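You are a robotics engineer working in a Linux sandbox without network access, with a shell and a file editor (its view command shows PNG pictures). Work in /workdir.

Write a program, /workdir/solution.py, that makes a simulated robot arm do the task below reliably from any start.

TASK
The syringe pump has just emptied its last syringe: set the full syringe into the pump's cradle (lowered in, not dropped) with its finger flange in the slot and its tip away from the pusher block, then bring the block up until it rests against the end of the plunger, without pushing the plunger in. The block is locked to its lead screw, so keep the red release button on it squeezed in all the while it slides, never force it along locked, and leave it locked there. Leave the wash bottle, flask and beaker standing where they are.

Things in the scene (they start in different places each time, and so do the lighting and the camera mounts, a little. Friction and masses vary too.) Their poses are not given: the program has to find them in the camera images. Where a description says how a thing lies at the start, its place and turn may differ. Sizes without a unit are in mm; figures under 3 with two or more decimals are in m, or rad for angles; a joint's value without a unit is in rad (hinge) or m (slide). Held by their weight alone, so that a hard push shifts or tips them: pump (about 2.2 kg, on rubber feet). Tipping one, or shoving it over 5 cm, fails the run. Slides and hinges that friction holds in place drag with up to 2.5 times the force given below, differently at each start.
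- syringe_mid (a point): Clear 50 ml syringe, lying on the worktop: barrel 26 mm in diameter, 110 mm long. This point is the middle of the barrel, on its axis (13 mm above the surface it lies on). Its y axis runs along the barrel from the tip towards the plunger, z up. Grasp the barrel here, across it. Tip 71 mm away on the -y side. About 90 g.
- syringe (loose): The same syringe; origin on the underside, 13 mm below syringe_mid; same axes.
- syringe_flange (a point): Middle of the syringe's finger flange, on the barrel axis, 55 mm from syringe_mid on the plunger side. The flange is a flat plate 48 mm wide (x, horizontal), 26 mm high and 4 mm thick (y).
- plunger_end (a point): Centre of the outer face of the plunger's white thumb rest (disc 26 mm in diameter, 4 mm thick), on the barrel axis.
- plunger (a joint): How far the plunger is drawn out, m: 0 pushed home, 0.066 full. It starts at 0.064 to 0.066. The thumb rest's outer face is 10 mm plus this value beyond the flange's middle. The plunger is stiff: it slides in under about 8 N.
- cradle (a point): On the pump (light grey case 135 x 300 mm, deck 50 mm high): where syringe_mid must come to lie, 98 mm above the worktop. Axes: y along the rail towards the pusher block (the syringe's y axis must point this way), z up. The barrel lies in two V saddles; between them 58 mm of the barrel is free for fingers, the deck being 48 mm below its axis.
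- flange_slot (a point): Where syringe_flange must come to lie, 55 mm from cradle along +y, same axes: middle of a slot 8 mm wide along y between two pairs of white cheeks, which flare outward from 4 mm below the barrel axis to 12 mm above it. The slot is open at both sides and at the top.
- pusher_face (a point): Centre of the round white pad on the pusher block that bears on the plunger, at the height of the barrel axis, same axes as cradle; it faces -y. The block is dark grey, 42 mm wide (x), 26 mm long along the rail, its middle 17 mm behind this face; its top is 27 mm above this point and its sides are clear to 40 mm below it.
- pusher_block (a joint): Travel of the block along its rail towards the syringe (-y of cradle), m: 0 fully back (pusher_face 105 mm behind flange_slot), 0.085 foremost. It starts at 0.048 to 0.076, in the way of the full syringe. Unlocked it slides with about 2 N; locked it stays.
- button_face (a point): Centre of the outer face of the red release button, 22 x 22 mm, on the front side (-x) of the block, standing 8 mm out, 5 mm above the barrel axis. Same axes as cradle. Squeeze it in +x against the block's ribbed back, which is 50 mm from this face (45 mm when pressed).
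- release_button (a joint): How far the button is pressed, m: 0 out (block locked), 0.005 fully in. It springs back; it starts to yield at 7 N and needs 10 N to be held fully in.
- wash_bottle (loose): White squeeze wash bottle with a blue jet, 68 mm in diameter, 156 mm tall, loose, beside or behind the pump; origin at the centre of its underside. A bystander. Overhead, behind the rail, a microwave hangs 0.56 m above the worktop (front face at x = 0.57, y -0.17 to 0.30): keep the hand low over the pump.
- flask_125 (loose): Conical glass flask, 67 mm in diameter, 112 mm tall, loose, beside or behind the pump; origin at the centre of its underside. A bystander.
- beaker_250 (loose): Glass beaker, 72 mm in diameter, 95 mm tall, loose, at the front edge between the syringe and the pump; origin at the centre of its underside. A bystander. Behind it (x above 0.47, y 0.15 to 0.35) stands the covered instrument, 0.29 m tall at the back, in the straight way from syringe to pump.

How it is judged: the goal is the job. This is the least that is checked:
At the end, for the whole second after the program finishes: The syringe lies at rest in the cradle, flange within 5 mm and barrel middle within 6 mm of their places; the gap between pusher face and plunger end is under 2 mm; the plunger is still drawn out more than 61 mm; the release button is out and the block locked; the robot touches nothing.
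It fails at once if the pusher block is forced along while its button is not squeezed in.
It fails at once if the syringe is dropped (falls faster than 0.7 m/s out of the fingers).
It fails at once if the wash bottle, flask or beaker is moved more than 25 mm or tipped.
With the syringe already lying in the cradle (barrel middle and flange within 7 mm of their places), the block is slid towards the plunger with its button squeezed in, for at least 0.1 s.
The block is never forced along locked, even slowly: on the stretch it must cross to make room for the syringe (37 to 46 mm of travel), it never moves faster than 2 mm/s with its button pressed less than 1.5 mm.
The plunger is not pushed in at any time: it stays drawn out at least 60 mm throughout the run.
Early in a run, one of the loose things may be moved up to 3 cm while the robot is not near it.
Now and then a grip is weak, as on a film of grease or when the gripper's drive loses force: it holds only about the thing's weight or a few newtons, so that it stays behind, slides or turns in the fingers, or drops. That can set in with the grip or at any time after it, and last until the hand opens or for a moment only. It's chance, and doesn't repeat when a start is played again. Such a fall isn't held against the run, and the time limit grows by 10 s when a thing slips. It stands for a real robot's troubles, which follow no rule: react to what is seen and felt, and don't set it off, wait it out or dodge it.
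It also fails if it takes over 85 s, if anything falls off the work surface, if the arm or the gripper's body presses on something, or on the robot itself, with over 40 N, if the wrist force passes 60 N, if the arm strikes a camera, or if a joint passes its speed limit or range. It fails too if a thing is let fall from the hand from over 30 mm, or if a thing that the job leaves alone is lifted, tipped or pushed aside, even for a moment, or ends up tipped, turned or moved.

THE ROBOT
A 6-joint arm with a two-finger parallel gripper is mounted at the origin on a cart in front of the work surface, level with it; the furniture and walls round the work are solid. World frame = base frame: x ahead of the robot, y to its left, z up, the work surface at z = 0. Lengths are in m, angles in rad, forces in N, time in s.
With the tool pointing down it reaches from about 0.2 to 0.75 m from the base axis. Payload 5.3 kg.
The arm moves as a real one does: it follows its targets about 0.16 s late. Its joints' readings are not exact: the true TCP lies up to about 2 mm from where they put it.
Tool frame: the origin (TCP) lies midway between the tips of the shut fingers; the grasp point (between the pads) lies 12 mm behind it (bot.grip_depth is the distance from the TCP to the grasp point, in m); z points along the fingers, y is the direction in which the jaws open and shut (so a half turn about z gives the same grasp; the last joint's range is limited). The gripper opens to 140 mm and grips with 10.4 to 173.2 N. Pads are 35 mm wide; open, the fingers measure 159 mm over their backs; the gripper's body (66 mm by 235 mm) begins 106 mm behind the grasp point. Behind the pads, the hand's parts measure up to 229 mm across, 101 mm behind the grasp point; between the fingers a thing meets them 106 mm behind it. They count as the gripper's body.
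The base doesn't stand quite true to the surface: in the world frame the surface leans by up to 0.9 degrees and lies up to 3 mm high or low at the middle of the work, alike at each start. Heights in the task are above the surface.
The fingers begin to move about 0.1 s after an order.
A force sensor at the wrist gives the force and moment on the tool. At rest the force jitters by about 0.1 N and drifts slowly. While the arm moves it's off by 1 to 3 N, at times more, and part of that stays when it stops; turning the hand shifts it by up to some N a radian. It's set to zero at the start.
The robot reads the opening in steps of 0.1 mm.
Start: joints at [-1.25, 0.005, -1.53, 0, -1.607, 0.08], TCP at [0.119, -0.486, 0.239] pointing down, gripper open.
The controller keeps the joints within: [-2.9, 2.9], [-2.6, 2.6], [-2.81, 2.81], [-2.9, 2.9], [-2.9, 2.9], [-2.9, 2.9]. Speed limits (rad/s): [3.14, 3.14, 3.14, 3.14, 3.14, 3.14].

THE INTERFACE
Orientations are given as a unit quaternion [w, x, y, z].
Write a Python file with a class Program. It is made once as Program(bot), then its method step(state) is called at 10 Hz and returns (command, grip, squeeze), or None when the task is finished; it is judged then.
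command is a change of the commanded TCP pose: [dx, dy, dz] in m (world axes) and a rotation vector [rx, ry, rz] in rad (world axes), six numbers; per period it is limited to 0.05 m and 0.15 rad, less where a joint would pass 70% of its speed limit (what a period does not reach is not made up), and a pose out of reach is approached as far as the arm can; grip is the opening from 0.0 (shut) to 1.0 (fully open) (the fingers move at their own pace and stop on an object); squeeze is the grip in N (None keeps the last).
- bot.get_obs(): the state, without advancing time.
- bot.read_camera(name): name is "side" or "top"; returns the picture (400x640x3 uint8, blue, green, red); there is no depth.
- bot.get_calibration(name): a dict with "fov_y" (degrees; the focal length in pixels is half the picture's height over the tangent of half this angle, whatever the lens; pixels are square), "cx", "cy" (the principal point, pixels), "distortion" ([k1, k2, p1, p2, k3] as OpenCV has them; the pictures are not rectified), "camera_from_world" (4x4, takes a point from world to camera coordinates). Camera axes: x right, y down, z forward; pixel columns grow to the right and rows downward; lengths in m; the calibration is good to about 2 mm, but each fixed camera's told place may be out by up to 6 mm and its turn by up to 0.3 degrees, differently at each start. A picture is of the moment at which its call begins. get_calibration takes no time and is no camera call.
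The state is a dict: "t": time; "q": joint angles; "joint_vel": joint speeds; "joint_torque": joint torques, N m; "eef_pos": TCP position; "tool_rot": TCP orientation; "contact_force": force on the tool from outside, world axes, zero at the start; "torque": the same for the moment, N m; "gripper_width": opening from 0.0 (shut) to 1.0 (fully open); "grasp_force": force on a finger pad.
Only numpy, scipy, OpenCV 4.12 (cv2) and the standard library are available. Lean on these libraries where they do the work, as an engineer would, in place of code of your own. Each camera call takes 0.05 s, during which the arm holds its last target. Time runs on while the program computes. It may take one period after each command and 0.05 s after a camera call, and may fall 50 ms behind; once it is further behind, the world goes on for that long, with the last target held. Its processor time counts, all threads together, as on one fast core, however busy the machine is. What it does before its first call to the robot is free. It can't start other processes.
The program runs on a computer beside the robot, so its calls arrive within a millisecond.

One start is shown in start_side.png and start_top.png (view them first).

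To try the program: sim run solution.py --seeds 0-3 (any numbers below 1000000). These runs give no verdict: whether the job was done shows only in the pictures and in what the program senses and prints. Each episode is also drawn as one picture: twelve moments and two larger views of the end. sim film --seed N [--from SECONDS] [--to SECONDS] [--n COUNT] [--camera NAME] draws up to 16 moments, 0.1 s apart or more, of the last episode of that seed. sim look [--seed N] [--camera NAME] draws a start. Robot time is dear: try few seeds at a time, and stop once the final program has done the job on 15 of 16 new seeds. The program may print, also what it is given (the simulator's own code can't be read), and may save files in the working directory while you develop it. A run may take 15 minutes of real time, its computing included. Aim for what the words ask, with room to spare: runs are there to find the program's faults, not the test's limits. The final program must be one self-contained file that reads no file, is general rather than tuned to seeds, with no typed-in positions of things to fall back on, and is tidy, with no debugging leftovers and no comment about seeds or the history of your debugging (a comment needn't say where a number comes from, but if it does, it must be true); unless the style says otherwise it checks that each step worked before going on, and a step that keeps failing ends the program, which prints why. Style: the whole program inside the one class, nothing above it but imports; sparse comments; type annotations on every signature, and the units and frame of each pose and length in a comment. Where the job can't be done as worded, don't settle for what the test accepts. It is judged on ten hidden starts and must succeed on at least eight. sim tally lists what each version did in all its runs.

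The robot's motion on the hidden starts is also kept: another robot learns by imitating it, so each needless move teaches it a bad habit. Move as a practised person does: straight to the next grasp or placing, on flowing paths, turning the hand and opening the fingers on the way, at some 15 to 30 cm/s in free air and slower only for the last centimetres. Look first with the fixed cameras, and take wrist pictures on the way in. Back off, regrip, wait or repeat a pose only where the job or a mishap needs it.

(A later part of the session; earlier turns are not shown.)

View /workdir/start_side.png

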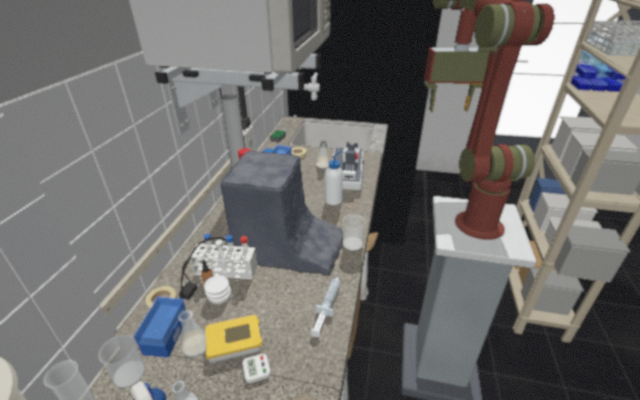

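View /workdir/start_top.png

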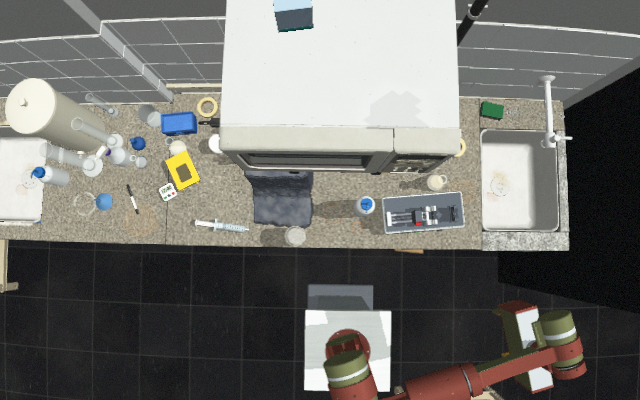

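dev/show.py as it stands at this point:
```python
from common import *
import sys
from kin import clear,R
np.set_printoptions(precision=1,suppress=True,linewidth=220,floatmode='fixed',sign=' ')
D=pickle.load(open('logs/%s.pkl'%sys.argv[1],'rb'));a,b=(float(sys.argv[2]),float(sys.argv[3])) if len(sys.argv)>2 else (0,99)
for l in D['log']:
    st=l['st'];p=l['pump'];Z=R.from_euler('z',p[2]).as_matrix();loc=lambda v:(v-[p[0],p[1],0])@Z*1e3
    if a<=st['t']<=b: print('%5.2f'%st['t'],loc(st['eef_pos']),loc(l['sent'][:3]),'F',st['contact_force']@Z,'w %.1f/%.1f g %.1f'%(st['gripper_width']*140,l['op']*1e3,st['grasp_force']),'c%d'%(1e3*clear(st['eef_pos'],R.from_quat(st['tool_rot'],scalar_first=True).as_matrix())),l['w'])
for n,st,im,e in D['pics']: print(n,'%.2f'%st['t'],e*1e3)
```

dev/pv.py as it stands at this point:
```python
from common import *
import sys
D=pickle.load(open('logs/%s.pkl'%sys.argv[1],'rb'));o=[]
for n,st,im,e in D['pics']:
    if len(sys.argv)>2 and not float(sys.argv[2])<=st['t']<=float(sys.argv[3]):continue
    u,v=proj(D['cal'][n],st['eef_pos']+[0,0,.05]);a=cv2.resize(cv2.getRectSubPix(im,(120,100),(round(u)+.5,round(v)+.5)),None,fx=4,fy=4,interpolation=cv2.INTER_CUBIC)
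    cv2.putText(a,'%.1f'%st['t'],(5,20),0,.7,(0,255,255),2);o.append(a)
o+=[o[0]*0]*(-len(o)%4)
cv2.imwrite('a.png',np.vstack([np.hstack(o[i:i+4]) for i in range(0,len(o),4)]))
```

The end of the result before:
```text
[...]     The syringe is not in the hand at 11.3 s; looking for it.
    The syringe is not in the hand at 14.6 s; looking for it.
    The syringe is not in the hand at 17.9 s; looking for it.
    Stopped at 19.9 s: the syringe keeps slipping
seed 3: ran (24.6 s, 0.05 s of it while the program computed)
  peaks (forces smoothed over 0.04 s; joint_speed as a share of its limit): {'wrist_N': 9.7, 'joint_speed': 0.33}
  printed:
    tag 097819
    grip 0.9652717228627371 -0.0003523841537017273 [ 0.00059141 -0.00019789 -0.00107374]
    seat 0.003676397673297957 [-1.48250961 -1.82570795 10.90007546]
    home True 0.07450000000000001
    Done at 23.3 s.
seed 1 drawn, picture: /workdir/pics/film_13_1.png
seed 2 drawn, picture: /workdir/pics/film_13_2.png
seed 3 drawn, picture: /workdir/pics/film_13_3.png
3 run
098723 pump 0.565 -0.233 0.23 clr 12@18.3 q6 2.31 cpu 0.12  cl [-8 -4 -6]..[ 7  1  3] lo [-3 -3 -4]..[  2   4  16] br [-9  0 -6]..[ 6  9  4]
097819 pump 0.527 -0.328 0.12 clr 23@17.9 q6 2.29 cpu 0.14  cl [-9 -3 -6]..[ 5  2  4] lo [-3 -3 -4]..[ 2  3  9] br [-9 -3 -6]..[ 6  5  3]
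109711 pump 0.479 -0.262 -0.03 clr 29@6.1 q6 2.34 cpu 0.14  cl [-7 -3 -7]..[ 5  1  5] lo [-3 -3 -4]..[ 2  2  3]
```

```bash
cd /workdir/dev; python3 show.py 098723 2.5 6 | grep -v ^top;python3 show.py 098723 9.2 10.8 | grep -v ^top; python3 show.py 098723 14.7 24; python3 pv.py 109711
```

View /workdir/dev/a.png

```text
 2.50 [-22.5  45.7 147.5] [-16.8  45.7 119.5] F [ 0.5  1.4 -1.6] w 76.0/76.0 g 0.0 c67 _clear_block/_grip_block/_go
 2.60 [-17.2  43.6 139.7] [-16.8  46.0 108.6] F [ 0.8 -0.0  0.8] w 76.0/76.0 g 0.0 c68 _clear_block/_grip_block/_go
 2.70 [-16.0  43.5 128.3] [-16.9  47.0 101.2] F [ 0.2 -0.6  0.1] w 76.0/76.0 g 0.0 c69 _clear_block/_grip_block/_go
 2.80 [-16.3  44.5 116.4] [-17.0  48.7  96.2] F [ 0.0 -0.2 -0.5] w 76.0/76.0 g 0.0 c72 _clear_block/_grip_block/_go
 2.90 [-16.7  45.8 106.8] [-17.0  51.0  93.7] F [-0.3  0.2 -1.3] w 76.0/76.0 g 0.0 c73 _clear_block/_grip_block/_go
 3.00 [-17.0  47.5 100.2] [-17.0  54.0  93.7] F [-0.3 -0.4 -1.4] w 76.0/76.0 g 0.0 c74 _clear_block/_grip_block/_go
 3.10 [-17.3  49.7  95.5] [-17.0  56.3  93.7] F [-0.1 -0.3 -1.0] w 76.0/58.0 g 0.0 c75 _clear_block/_grip_block/_wait
 3.20 [-17.9  52.6  91.8] [-17.0  57.8  93.7] F [ 0.5 -0.5 -1.1] w 76.0/58.0 g 0.0 c75 _clear_block/_grip_block/_wait
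 3.30 [-18.0  55.7  89.9] [-17.0  58.5  93.7] F [-0.1  0.1 -1.4] w 62.1/58.0 g 0.0 c73 _clear_block/_grip_block/_wait
 3.40 [-17.7  57.4  90.6] [-17.0  58.5  93.7] F [ 0.0 -0.2 -0.4] w 58.5/58.0 g 0.0 c71 _clear_block/_grip_block/_wait
 3.50 [-17.4  58.1  92.0] [-17.0  58.5  93.7] F [ 0.3  0.2 -0.9] w 58.1/52.0 g 0.0 c69 _clear_block/_grip_block
 3.60 [-17.2  58.3  93.0] [-17.0  58.5  93.7] F [ 0.6  0.0 -1.0] w 58.0/50.0 g 0.0 c68 _clear_block/_grip_block
 3.70 [-17.4  58.4  93.5] [-17.2  58.6  93.7] F [-6.7 -1.5 -0.9] w 52.9/48.0 g 3.7 c68 _clear_block/_grip_block
 3.80 [-17.6  58.5  93.5] [-17.5  58.6  93.7] F [-7.4 -2.8 -1.8] w 50.5/46.0 g 4.0 c68 _clear_block/_grip_block
 3.90 [-17.8  58.6  93.5] [-17.8  58.6  93.7] F [-8.4 -2.9 -1.6] w 48.4/44.0 g 4.2 c68 _clear_block/_grip_block
 4.00 [-17.5  58.6  93.6] [-17.8  58.6  93.4] F [ 0.2  1.3 -5.1] w 46.4/40.0 g 9.3 c68 _clear_block/_grip_block
 4.10 [-16.8  58.7  93.5] [-17.7  58.6  93.2] F [ 3.5 -0.1 -6.0] w 44.9/0.0 g 16.0 c67 _clear_block/_grip_block
 4.20 [-16.8  58.7  93.5] [-17.6  60.6  92.8] F [ 4.1 -0.8 -6.5] w 44.9/0.0 g 16.0 c67 _clear_block/_slide_back
 4.30 [-16.8  58.7  93.5] [-17.5  64.5  92.6] F [ 5.0 -1.9 -5.7] w 44.9/0.0 g 16.0 c67 _clear_block/_slide_back
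 4.40 [-16.8  59.2  93.5] [-17.3  70.5  92.4] F [ 5.3 -3.6 -3.9] w 44.9/0.0 g 16.0 c67 _clear_block/_slide_back
 4.50 [-16.8  61.7  93.4] [-17.1  76.5  92.4] F [ 6.6 -4.1 -2.0] w 44.9/0.0 g 16.0 c64 _clear_block/_slide_back
 4.60 [-16.8  66.1  93.4] [-16.9  82.4  92.4] F [ 6.1 -4.3 -1.7] w 44.9/0.0 g 16.0 c59 _clear_block/_slide_back
 4.70 [-16.8  71.8  93.4] [-16.8  88.0  92.4] F [ 5.4 -4.2 -2.4] w 44.9/0.0 g 16.0 c54 _clear_block/_slide_back
 4.80 [-16.7  77.6  93.5] [-16.7  92.3  92.4] F [ 4.9 -3.5 -1.6] w 44.9/0.0 g 16.0 c49 _clear_block/_slide_back
 4.90 [-16.7  83.2  93.5] [-16.6  95.3  92.4] F [ 4.0 -3.2 -1.8] w 44.9/0.0 g 16.0 c43 _clear_block/_slide_back
 5.00 [-16.7  88.0  93.5] [-16.5  97.3  92.4] F [ 3.3 -3.7 -1.3] w 44.9/0.0 g 16.0 c39 _clear_block/_slide_back
 5.10 [-16.6  92.0  93.5] [-16.4  98.5  92.4] F [ 3.7 -2.9 -0.4] w 44.9/0.0 g 16.0 c36 _clear_block/_slide_back
 5.20 [-16.6  95.0  93.5] [-16.3  99.7  92.5] F [ 2.8 -3.0  1.2] w 44.9/0.0 g 16.0 c34 _clear_block/_slide_back
 5.30 [-16.6  97.0  93.5] [-16.6  97.0  93.5] F [ 2.0 -3.4  2.6] w 44.9/76.0 g 16.0 c32 _clear_block/_open/_wait
 5.40 [-16.6  98.1  93.5] [-16.6  97.0  93.5] F [ 1.5 -2.8  1.9] w 44.8/76.0 g 16.0 c32 _clear_block/_open/_wait
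 5.50 [-16.7  98.2  93.4] [-16.6  97.0  99.7] F [-1.3  2.7 -0.4] w 63.4/76.0 g 0.0 c32 _load_syringe/_go
 5.70 [-16.6  98.2  93.4] [-16.6  97.0 112.2] F [ 0.2  0.0 -0.4] w 75.8/76.0 g 0.0 c32 _load_syringe/_go
 5.80 [-16.7  98.2  95.7] [-16.6  97.0 131.0] F [ 0.5 -0.3 -3.1] w 76.0/76.0 g 0.0 c31 _load_syringe/_go
 5.90 [-17.1  98.2 105.4] [-23.0  99.4 154.0] F [-0.4  0.7 -2.5] w 76.0/76.0 g 0.0 c26 _load_syringe/_go
 6.00 [-16.9  98.4 122.1] [-35.7 104.2 175.1] F [ 0.6 -0.8 -1.4] w 76.0/76.0 g 0.0 c20 _load_syringe/_go
 9.20 [ 110.3  702.5   67.7] [ 107.4  700.5   20.3] F [ 1.3  2.2  0.2] w 52.0/52.0 g 0.0 c155 _load_syringe/_pick/_go
 9.30 [ 110.2  702.7   50.2] [ 107.3  700.4   12.0] F [ 1.2  2.3  0.0] w 52.0/52.0 g 0.0 c160 _load_syringe/_pick/_wait
 9.40 [ 109.9  702.1   34.4] [ 107.3  700.4    8.2] F [ 0.4  2.4 -1.3] w 52.0/52.0 g 0.0 c165 _load_syringe/_pick/_wait
 9.50 [ 108.8  701.2   21.6] [ 107.3  700.4    6.4] F [ 0.4  1.8 -1.3] w 52.0/52.0 g 0.0 c171 _load_syringe/_pick/_wait
 9.60 [ 108.0  700.7   13.7] [ 107.3  700.4    6.4] F [ 0.5  2.4 -0.4] w 52.0/52.0 g 0.0 c174 _load_syringe/_pick/_wait
 9.70 [ 107.7  700.5    9.6] [ 107.3  700.4    6.4] F [ 0.9  1.9 -0.1] w 52.0/0.0 g 0.0 c176 _load_syringe/_pick/_wait
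 9.80 [ 107.5  700.4    8.0] [ 107.3  700.4    6.4] F [ 0.1  1.8  0.4] w 52.0/0.0 g 0.0 c177 _load_syringe/_pick/_wait
 9.90 [ 107.4  700.4    7.4] [ 107.3  700.4    6.4] F [ 0.4  1.3 -0.0] w 33.5/0.0 g 2.0 c178 _load_syringe/_pick/_wait
10.00 [ 107.4  700.3    7.3] [ 107.3  700.4    6.4] F [ 0.1  1.8  1.4] w 25.6/0.0 g 25.0 c178 _load_syringe/_pick/_wait
10.10 [ 105.5  702.2    7.3] [ 105.4  702.4   11.8] F [ 0.4  2.0  1.9] w 25.6/0.0 g 25.0 c178 _load_syringe/_carry/_go
10.25 [ 105.5  702.2    7.3] [ 105.4  702.4   22.6] F [ 0.7  2.0  2.3] w 25.6/0.0 g 25.0 c178 _load_syringe/_carry/_go
10.35 [ 105.4  702.2    7.3] [ 105.4  702.4   38.9] F [ 2.0  2.9  1.8] w 25.6/0.0 g 25.0 c178 _load_syringe/_carry/_go
10.45 [ 102.2  699.9   10.1] [ 105.4  702.4   60.5] F [-0.2  1.4 -3.3] w 25.6/0.0 g 25.0 c176 _load_syringe/_carry/_go
10.55 [ 102.3  699.8   24.4] [ 105.4  702.4   82.2] F [ 0.1  0.9 -3.5] w 25.6/0.0 g 25.0 c170 _load_syringe/_carry/_go
10.65 [ 104.1  700.8   45.5] [ 105.4  702.4  103.9] F [ 1.1  1.8 -1.9] w 25.6/0.0 g 25.0 c162 _load_syringe/_carry/_go
10.75 [ 104.8  701.1   67.1] [ 102.1  696.6  122.7] F [ 0.6  2.3 -2.0] w 25.6/0.0 g 25.0 c157 _load_syringe/_carry/_go
14.75 [-13.8 -70.9 136.3] [-14.8 -69.9 118.4] F [ 0.1  1.6 -0.4] w 25.7/0.0 g 12.0 c26 _load_syringe/_seat/_wait
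14.85 [-12.7 -71.7 129.9] [-14.8 -69.9 114.9] F [-0.5  2.4 -0.6] w 25.7/0.0 g 12.0 c26 _load_syringe/_seat
14.95 [-13.4 -71.1 123.6] [-14.8 -69.9 111.4] F [-1.2  2.0 -1.7] w 25.7/0.0 g 12.0 c26 _load_syringe/_seat
15.05 [-14.0 -70.7 118.6] [-14.8 -69.9 107.9] F [-1.0  2.6 -1.1] w 25.7/0.0 g 12.0 c27 _load_syringe/_seat
15.15 [-14.3 -70.4 114.3] [-14.8 -69.9 104.4] F [-1.1  1.9 -1.2] w 25.7/0.0 g 12.0 c27 _load_syringe/_seat
15.25 [-14.5 -70.2 110.4] [-14.8 -69.9 100.9] F [-0.7  2.4 -1.5] w 25.7/0.0 g 12.0 c28 _load_syringe/_seat
15.35 [-14.6 -70.5 106.8] [-14.8 -70.0  98.0] F [-0.4 -0.4  0.9] w 25.7/0.0 g 12.0 c28 _load_syringe/_seat
15.45 [-14.6 -71.5 103.9] [-14.8 -70.1  96.6] F [-0.0 -1.5  3.8] w 25.7/0.0 g 12.0 c29 _load_syringe/_seat
15.55 [-14.6 -71.6 101.1] [-14.9 -70.2  95.4] F [-0.4 -2.7  3.5] w 25.7/0.0 g 12.0 c29 _load_syringe/_seat
15.65 [-14.6 -71.6  98.9] [-14.9 -70.4  94.5] F [-0.1 -2.8  3.3] w 25.7/0.0 g 12.0 c30 _load_syringe/_seat
15.75 [-14.6 -71.6  97.4] [-14.9 -70.5  93.9] F [-0.3 -2.0  4.5] w 25.7/0.0 g 12.0 c31 _load_syringe/_seat
15.85 [-14.6 -71.6  97.1] [-14.9 -70.6  94.3] F [-2.1 -0.9 13.3] w 25.7/0.0 g 12.0 c31 _load_syringe/_seat
15.95 [-14.6 -71.6  97.0] [-15.0 -70.7  94.8] F [-3.1 -0.1 15.6] w 25.7/0.0 g 12.0 c31 _load_syringe/_seat
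16.05 [-14.6 -71.6  97.0] [-15.0 -70.7  95.3] F [-3.2 -0.1 15.6] w 25.7/0.0 g 12.0 c31 _load_syringe/_seat
16.15 [-14.6 -71.6  97.0] [-15.1 -70.8  95.9] F [-3.1 -0.1 15.7] w 25.7/0.0 g 12.0 c31 _load_syringe/_seat
16.25 [-14.6 -71.6  97.0] [-15.1 -70.9  96.5] F [-3.2 -0.1 15.6] w 25.7/0.0 g 12.0 c31 _load_syringe/_seat
16.35 [-14.6 -71.6  97.0] [-15.2 -71.0  97.3] F [-3.0 -0.2 15.2] w 25.7/0.0 g 12.0 c31 _load_syringe/_seat
16.45 [-14.6 -71.6  97.0] [-15.2 -71.0  98.2] F [-2.9 -0.2 15.1] w 25.7/0.0 g 12.0 c31 _load_syringe/_seat
16.55 [-14.6 -71.6  97.0] [-15.3 -71.1  99.2] F [-3.1 -0.1 15.1] w 25.7/0.0 g 12.0 c31 _load_syringe/_seat
16.65 [-14.6 -71.6  97.0] [-14.6 -71.6  97.0] F [-2.9 -0.2 15.2] w 25.7/60.0 g 12.0 c31 _load_syringe/_seat/_open/_wait
16.75 [-14.6 -71.6  97.0] [-14.6 -71.6  97.0] F [-3.1 -0.2 15.3] w 25.7/60.0 g 12.0 c31 _load_syringe/_seat/_open/_wait
16.85 [-14.9 -71.3  95.7] [-14.6 -71.6 102.0] F [-1.1  2.2 -0.1] w 44.3/60.0 g 0.0 c31 _bring_block_up/_go
16.95 [-15.0 -71.2  95.1] [-14.6 -71.6 112.0] F [-0.2  1.5 -1.2] w 58.1/60.0 g 0.0 c31 _bring_block_up/_go
17.05 [-15.5 -70.7  98.0] [-14.6 -71.6 127.0] F [-0.7  2.6 -0.7] w 59.7/60.0 g 0.0 c31 _bring_block_up/_go
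17.15 [-15.5 -70.7 104.9] [-14.7 -64.3 142.3] F [-0.2  3.0 -1.0] w 59.9/76.0 g 0.0 c29 _bring_block_up/_grip_block/_go
17.25 [-15.8 -70.4 115.6] [-14.9 -49.7 152.9] F [-0.7  1.9 -1.8] w 60.0/76.0 g 0.0 c29 _bring_block_up/_grip_block/_go
17.35 [-16.2 -66.7 130.1] [-15.2 -27.7 158.7] F [-0.7  0.7 -0.3] w 72.7/76.0 g 0.0 c28 _bring_block_up/_grip_block/_go
17.45 [-16.5 -56.1 142.2] [-15.6   1.5 159.8] F [-0.6  1.4  1.8] w 75.6/76.0 g 0.0 c27 _bring_block_up/_grip_block/_go
17.55 [-17.3 -38.7 150.1] [-16.0  30.8 160.9] F [-0.0  1.9  0.1] w 75.9/76.0 g 0.0 c27 _bring_block_up/_grip_block/_go
17.65 [-16.6 -15.5 155.5] [-16.4  60.1 162.0] F [-1.3  0.7  0.7] w 76.0/76.0 g 0.0 c25 _bring_block_up/_grip_block/_go
17.75 [-15.4  11.2 159.0] [-16.7  82.0 159.5] F [-1.1  2.5  1.5] w 76.0/76.0 g 0.0 c22 _bring_block_up/_grip_block/_go
17.85 [-15.4  39.3 160.1] [-16.9  96.6 153.3] F [ 0.0  2.5  0.7] w 76.0/76.0 g 0.0 c19 _bring_block_up/_grip_block/_go
17.95 [-15.5  63.6 158.9] [-17.0 104.0 143.6] F [-0.6  3.0  0.2] w 76.0/76.0 g 0.0 c17 _bring_block_up/_grip_block/_go
18.05 [-15.7  81.7 154.6] [-17.0 104.0 129.9] F [ 0.6  2.4  0.7] w 76.0/76.0 g 0.0 c14 _bring_block_up/_grip_block/_go
18.20 [-19.1  99.5 145.4] [-17.0 104.0 115.7] F [-1.4  3.2  1.7] w 76.0/76.0 g 0.0 c12 _bring_block_up/_grip_block/_go
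18.30 [-18.6 102.2 136.7] [-17.0 103.2 104.9] F [-0.3  2.3  0.6] w 76.0/76.0 g 0.0 c12 _bring_block_up/_grip_block/_go
18.40 [-17.5 102.5 126.7] [-17.0 101.7  97.4] F [-0.3  1.5  0.9] w 76.0/76.0 g 0.0 c13 _bring_block_up/_grip_block/_go
18.50 [-16.8 102.4 115.4] [-17.0  99.5  93.6] F [-1.3  2.2  0.7] w 76.0/76.0 g 0.0 c16 _bring_block_up/_grip_block/_go
18.60 [-16.4 102.3 105.5] [-17.0  96.5  93.6] F [-1.1  2.0 -0.2] w 76.0/76.0 g 0.0 c21 _bring_block_up/_grip_block/_go
18.70 [-15.8 101.9  99.0] [-17.0  94.2  93.6] F [-0.3  1.7  0.0] w 76.0/58.0 g 0.0 c24 _bring_block_up/_grip_block/_wait
18.80 [-16.6 101.1  95.1] [-17.0  92.7  93.6] F [-0.2  2.0  0.2] w 76.0/58.0 g 0.0 c29 _bring_block_up/_grip_block/_wait
18.90 [-17.8  99.6  92.5] [-17.0  92.0  93.6] F [-1.3  1.7  0.0] w 62.1/58.0 g 0.0 c33 _bring_block_up/_grip_block/_wait
19.00 [-17.0  96.6  92.5] [-17.0  92.0  93.6] F [-0.9  1.8  0.0] w 58.5/58.0 g 0.0 c35 _bring_block_up/_grip_block/_wait
19.10 [-16.1  94.3  93.0] [-17.0  92.0  93.6] F [-0.7  1.7  0.2] w 58.1/52.0 g 0.0 c36 _bring_block_up/_grip_block
19.20 [-15.6  93.0  93.4] [-17.0  92.0  93.6] F [-0.9  1.7  0.6] w 58.0/50.0 g 0.0 c36 _bring_block_up/_grip_block
19.30 [-16.5  92.2  93.4] [-17.3  92.0  93.8] F [-8.6  5.0  3.4] w 52.9/48.0 g 3.7 c37 _bring_block_up/_grip_block
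19.40 [-17.0  91.9  93.5] [-17.5  92.0  93.9] F [-8.1  4.9  3.0] w 50.5/46.0 g 3.9 c37 _bring_block_up/_grip_block
19.50 [-17.1  91.9  93.5] [-17.8  92.0  94.0] F [-9.0  5.0  2.6] w 48.4/44.0 g 4.2 c37 _bring_block_up/_grip_block
19.60 [-16.9  91.8  93.5] [-17.7  92.0  94.0] F [ 3.1  4.2 -0.6] w 46.4/40.0 g 11.2 c37 _bring_block_up/_grip_block
19.70 [-16.8  91.8  93.5] [-17.5  92.0  93.9] F [ 5.8  3.4 -2.7] w 44.9/0.0 g 16.0 c37 _bring_block_up/_grip_block
19.80 [-16.8  91.8  93.5] [-17.3  90.5  93.7] F [ 5.9  3.5 -2.9] w 44.9/0.0 g 16.0 c37 _bring_block_up/_slide_up
19.90 [-16.7  91.7  93.6] [-17.1  88.9  93.4] F [ 3.7  5.4 -6.0] w 44.9/0.0 g 16.0 c37 _bring_block_up/_slide_up
20.00 [-16.5  91.1  93.5] [-17.3  87.5  93.4] F [-5.2  5.5  2.0] w 44.9/0.0 g 16.0 c37 _bring_block_up/_slide_up
20.10 [-16.5  89.8  93.5] [-17.4  86.1  93.4] F [-4.2  5.4 -0.6] w 44.9/0.0 g 16.0 c39 _bring_block_up/_slide_up
20.20 [-16.6  88.0  93.5] [-17.4  85.0  93.4] F [-2.0  5.5 -0.7] w 44.9/0.0 g 16.0 c40 _bring_block_up/_slide_up
20.30 [-16.6  86.5  93.5] [-17.4  84.2  93.3] F [-0.8  5.1 -3.0] w 44.9/0.0 g 16.0 c41 _bring_block_up/_slide_up
20.40 [-16.6  85.3  93.5] [-17.4  83.5  93.1] F [ 0.4  5.2 -3.7] w 44.9/0.0 g 16.0 c42 _bring_block_up/_slide_up
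20.50 [-16.6  84.4  93.5] [-17.3  82.9  92.9] F [ 1.4  5.0 -3.8] w 44.9/0.0 g 16.0 c43 _bring_block_up/_slide_up
20.60 [-16.6  83.6  93.5] [-17.3  82.5  92.7] F [ 1.9  4.8 -3.1] w 44.9/0.0 g 16.0 c44 _bring_block_up/_slide_up
20.70 [-16.7  83.0  93.5] [-17.2  82.1  92.6] F [ 2.6  4.7 -1.9] w 44.9/0.0 g 16.0 c44 _bring_block_up/_slide_up
20.80 [-16.7  82.5  93.5] [-17.1  81.8  92.6] F [ 2.7  4.8 -1.4] w 44.9/0.0 g 16.0 c45 _bring_block_up/_slide_up
20.90 [-16.7  82.1  93.5] [-17.0  81.4  92.5] F [ 2.5  4.7 -1.1] w 44.9/0.0 g 16.0 c45 _bring_block_up/_slide_up
21.00 [-16.7  81.7  93.5] [-16.9  81.0  92.5] F [ 2.9  5.3 -0.1] w 44.9/0.0 g 16.0 c46 _bring_block_up/_slide_up
21.10 [-16.7  81.3  93.5] [-16.8  80.6  92.5] F [ 2.8  5.0  0.6] w 44.9/0.0 g 16.0 c46 _bring_block_up/_slide_up
21.20 [-16.7  80.9  93.5] [-16.7  80.3  92.5] F [ 3.0  5.0  1.2] w 44.9/0.0 g 16.0 c46 _bring_block_up/_slide_up
21.30 [-16.7  80.5  93.4] [-16.6  79.9  92.6] F [ 2.8  5.2  2.3] w 44.9/0.0 g 16.0 c47 _bring_block_up/_slide_up
21.40 [-16.7  80.2  93.4] [-16.6  79.5  92.8] F [ 2.5  5.5  3.2] w 44.9/0.0 g 16.0 c47 _bring_block_up/_slide_up
21.50 [-16.7  79.9  93.4] [-16.5  79.2  92.9] F [ 1.8  5.7  3.6] w 44.9/0.0 g 16.0 c47 _bring_block_up/_slide_up
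21.60 [-16.6  79.6  93.4] [-16.5  78.8  93.1] F [ 1.5  5.5  3.5] w 44.9/0.0 g 16.0 c48 _bring_block_up/_slide_up
21.70 [-16.6  79.3  93.4] [-16.4  78.4  93.3] F [ 1.6  5.9  3.6] w 44.9/0.0 g 16.0 c48 _bring_block_up/_slide_up
21.80 [-16.6  78.5  93.4] [-16.4  78.1  93.4] F [ 1.5  5.7  3.4] w 44.9/0.0 g 16.0 c48 _bring_block_up/_slide_up
21.90 [-16.7  78.1  93.5] [-16.3  77.7  93.4] F [ 2.1  5.7  1.6] w 44.9/0.0 g 16.0 c49 _bring_block_up/_slide_up
22.00 [-16.7  77.9  93.5] [-16.3  77.4  93.4] F [ 1.8  5.6  0.2] w 44.9/0.0 g 16.0 c49 _bring_block_up/_slide_up
22.10 [-16.6  77.6  93.5] [-16.2  77.0  93.4] F [ 1.7  5.7 -0.4] w 44.9/0.0 g 16.0 c49 _bring_block_up/_slide_up
22.20 [-16.7  77.4  93.5] [-16.2  76.6  93.4] F [ 1.8  7.0 -1.1] w 44.9/0.0 g 16.0 c49 _bring_block_up/_slide_up
22.30 [-16.7  77.4  93.5] [-16.7  77.4  93.5] F [ 1.9  8.3 -0.9] w 44.9/76.0 g 16.0 c50 _bring_block_up/_open/_wait
22.40 [-16.7  77.4  93.5] [-16.7  77.4  93.5] F [ 2.0  8.9 -0.9] w 44.9/76.0 g 16.0 c50 _bring_block_up/_open/_wait
22.50 [-18.3  76.6  93.6] [-16.7  77.4  97.3] F [ 0.7  0.1  0.1] w 63.4/76.0 g 0.0 c50 _bring_block_up/_go
22.65 [-18.4  76.5  93.6] [-16.7  77.4 104.8] F [-1.0  2.0  1.1] w 75.5/76.0 g 0.0 c50 _bring_block_up/_go
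22.75 [-17.8  75.9  94.2] [-16.7  77.4 116.0] F [ 0.5  0.9 -0.9] w 75.9/76.0 g 0.0 c50 _bring_block_up/_go
22.85 [-18.1  76.1  98.4] [-16.7  77.4 131.0] F [-0.4  2.2 -1.2] w 76.0/76.0 g 0.0 c49 _bring_block_up/_go
22.95 [-18.5  76.0 108.2] [-16.7  77.4 142.3] F [-0.3  2.2  0.3] w 76.0/76.0 g 0.0 c45 _bring_block_up/_wait
23.05 [-18.4  75.4 122.0] [-16.7  77.4 149.8] F [-0.5  2.1 -0.1] w 76.0/76.0 g 0.0 c41 _bring_block_up/_wait
23.15 [-17.6  75.6 135.4] [-16.7  77.4 153.5] F [-0.6  1.8  0.7] w 76.0/76.0 g 0.0 c38 _bring_block_up/_wait
23.25 [-17.0  76.0 145.3] [-16.7  77.4 153.5] F [-0.9  1.8  1.3] w 76.0/76.0 g 0.0 c36 _bring_block_up/_wait
23.35 [-17.0  76.3 151.0] [-16.7  77.4 153.5] F [-1.3  1.8  1.4] w 76.0/76.0 g 0.0 c36 
top 0.00 [ 0.0  0.0  0.0  0.0  0.0  0.0]
top 1.30 [-1.6 -1.1  1.1 -1.8  2.7  0.0]
top 2.35 [-0.6 -0.5  3.1 -1.6  1.6 -1.2]
top 5.50 [-0.1 -0.2  4.4 -1.2  1.5 -0.9]
top 7.30 [-0.1 -0.2  4.4 -1.2  1.5 -0.9]
top 8.75 [ 0.7  0.0  2.1 -3.6  4.4 -3.3]
top 10.10 [ 0.7 -0.1  2.4 -3.5  4.4 -3.6]
top 13.45 [ 0.7 -0.1  2.4 -3.5  4.3 -3.6]
top 14.50 [ 0.5  0.3  2.0 -5.0  4.0 -3.1]
top 18.05 [ 0.8  0.2  1.5 -5.1  3.9 -3.5]
top 22.50 [ 0.8  0.2  1.5 -5.1  3.9 -3.5]
```

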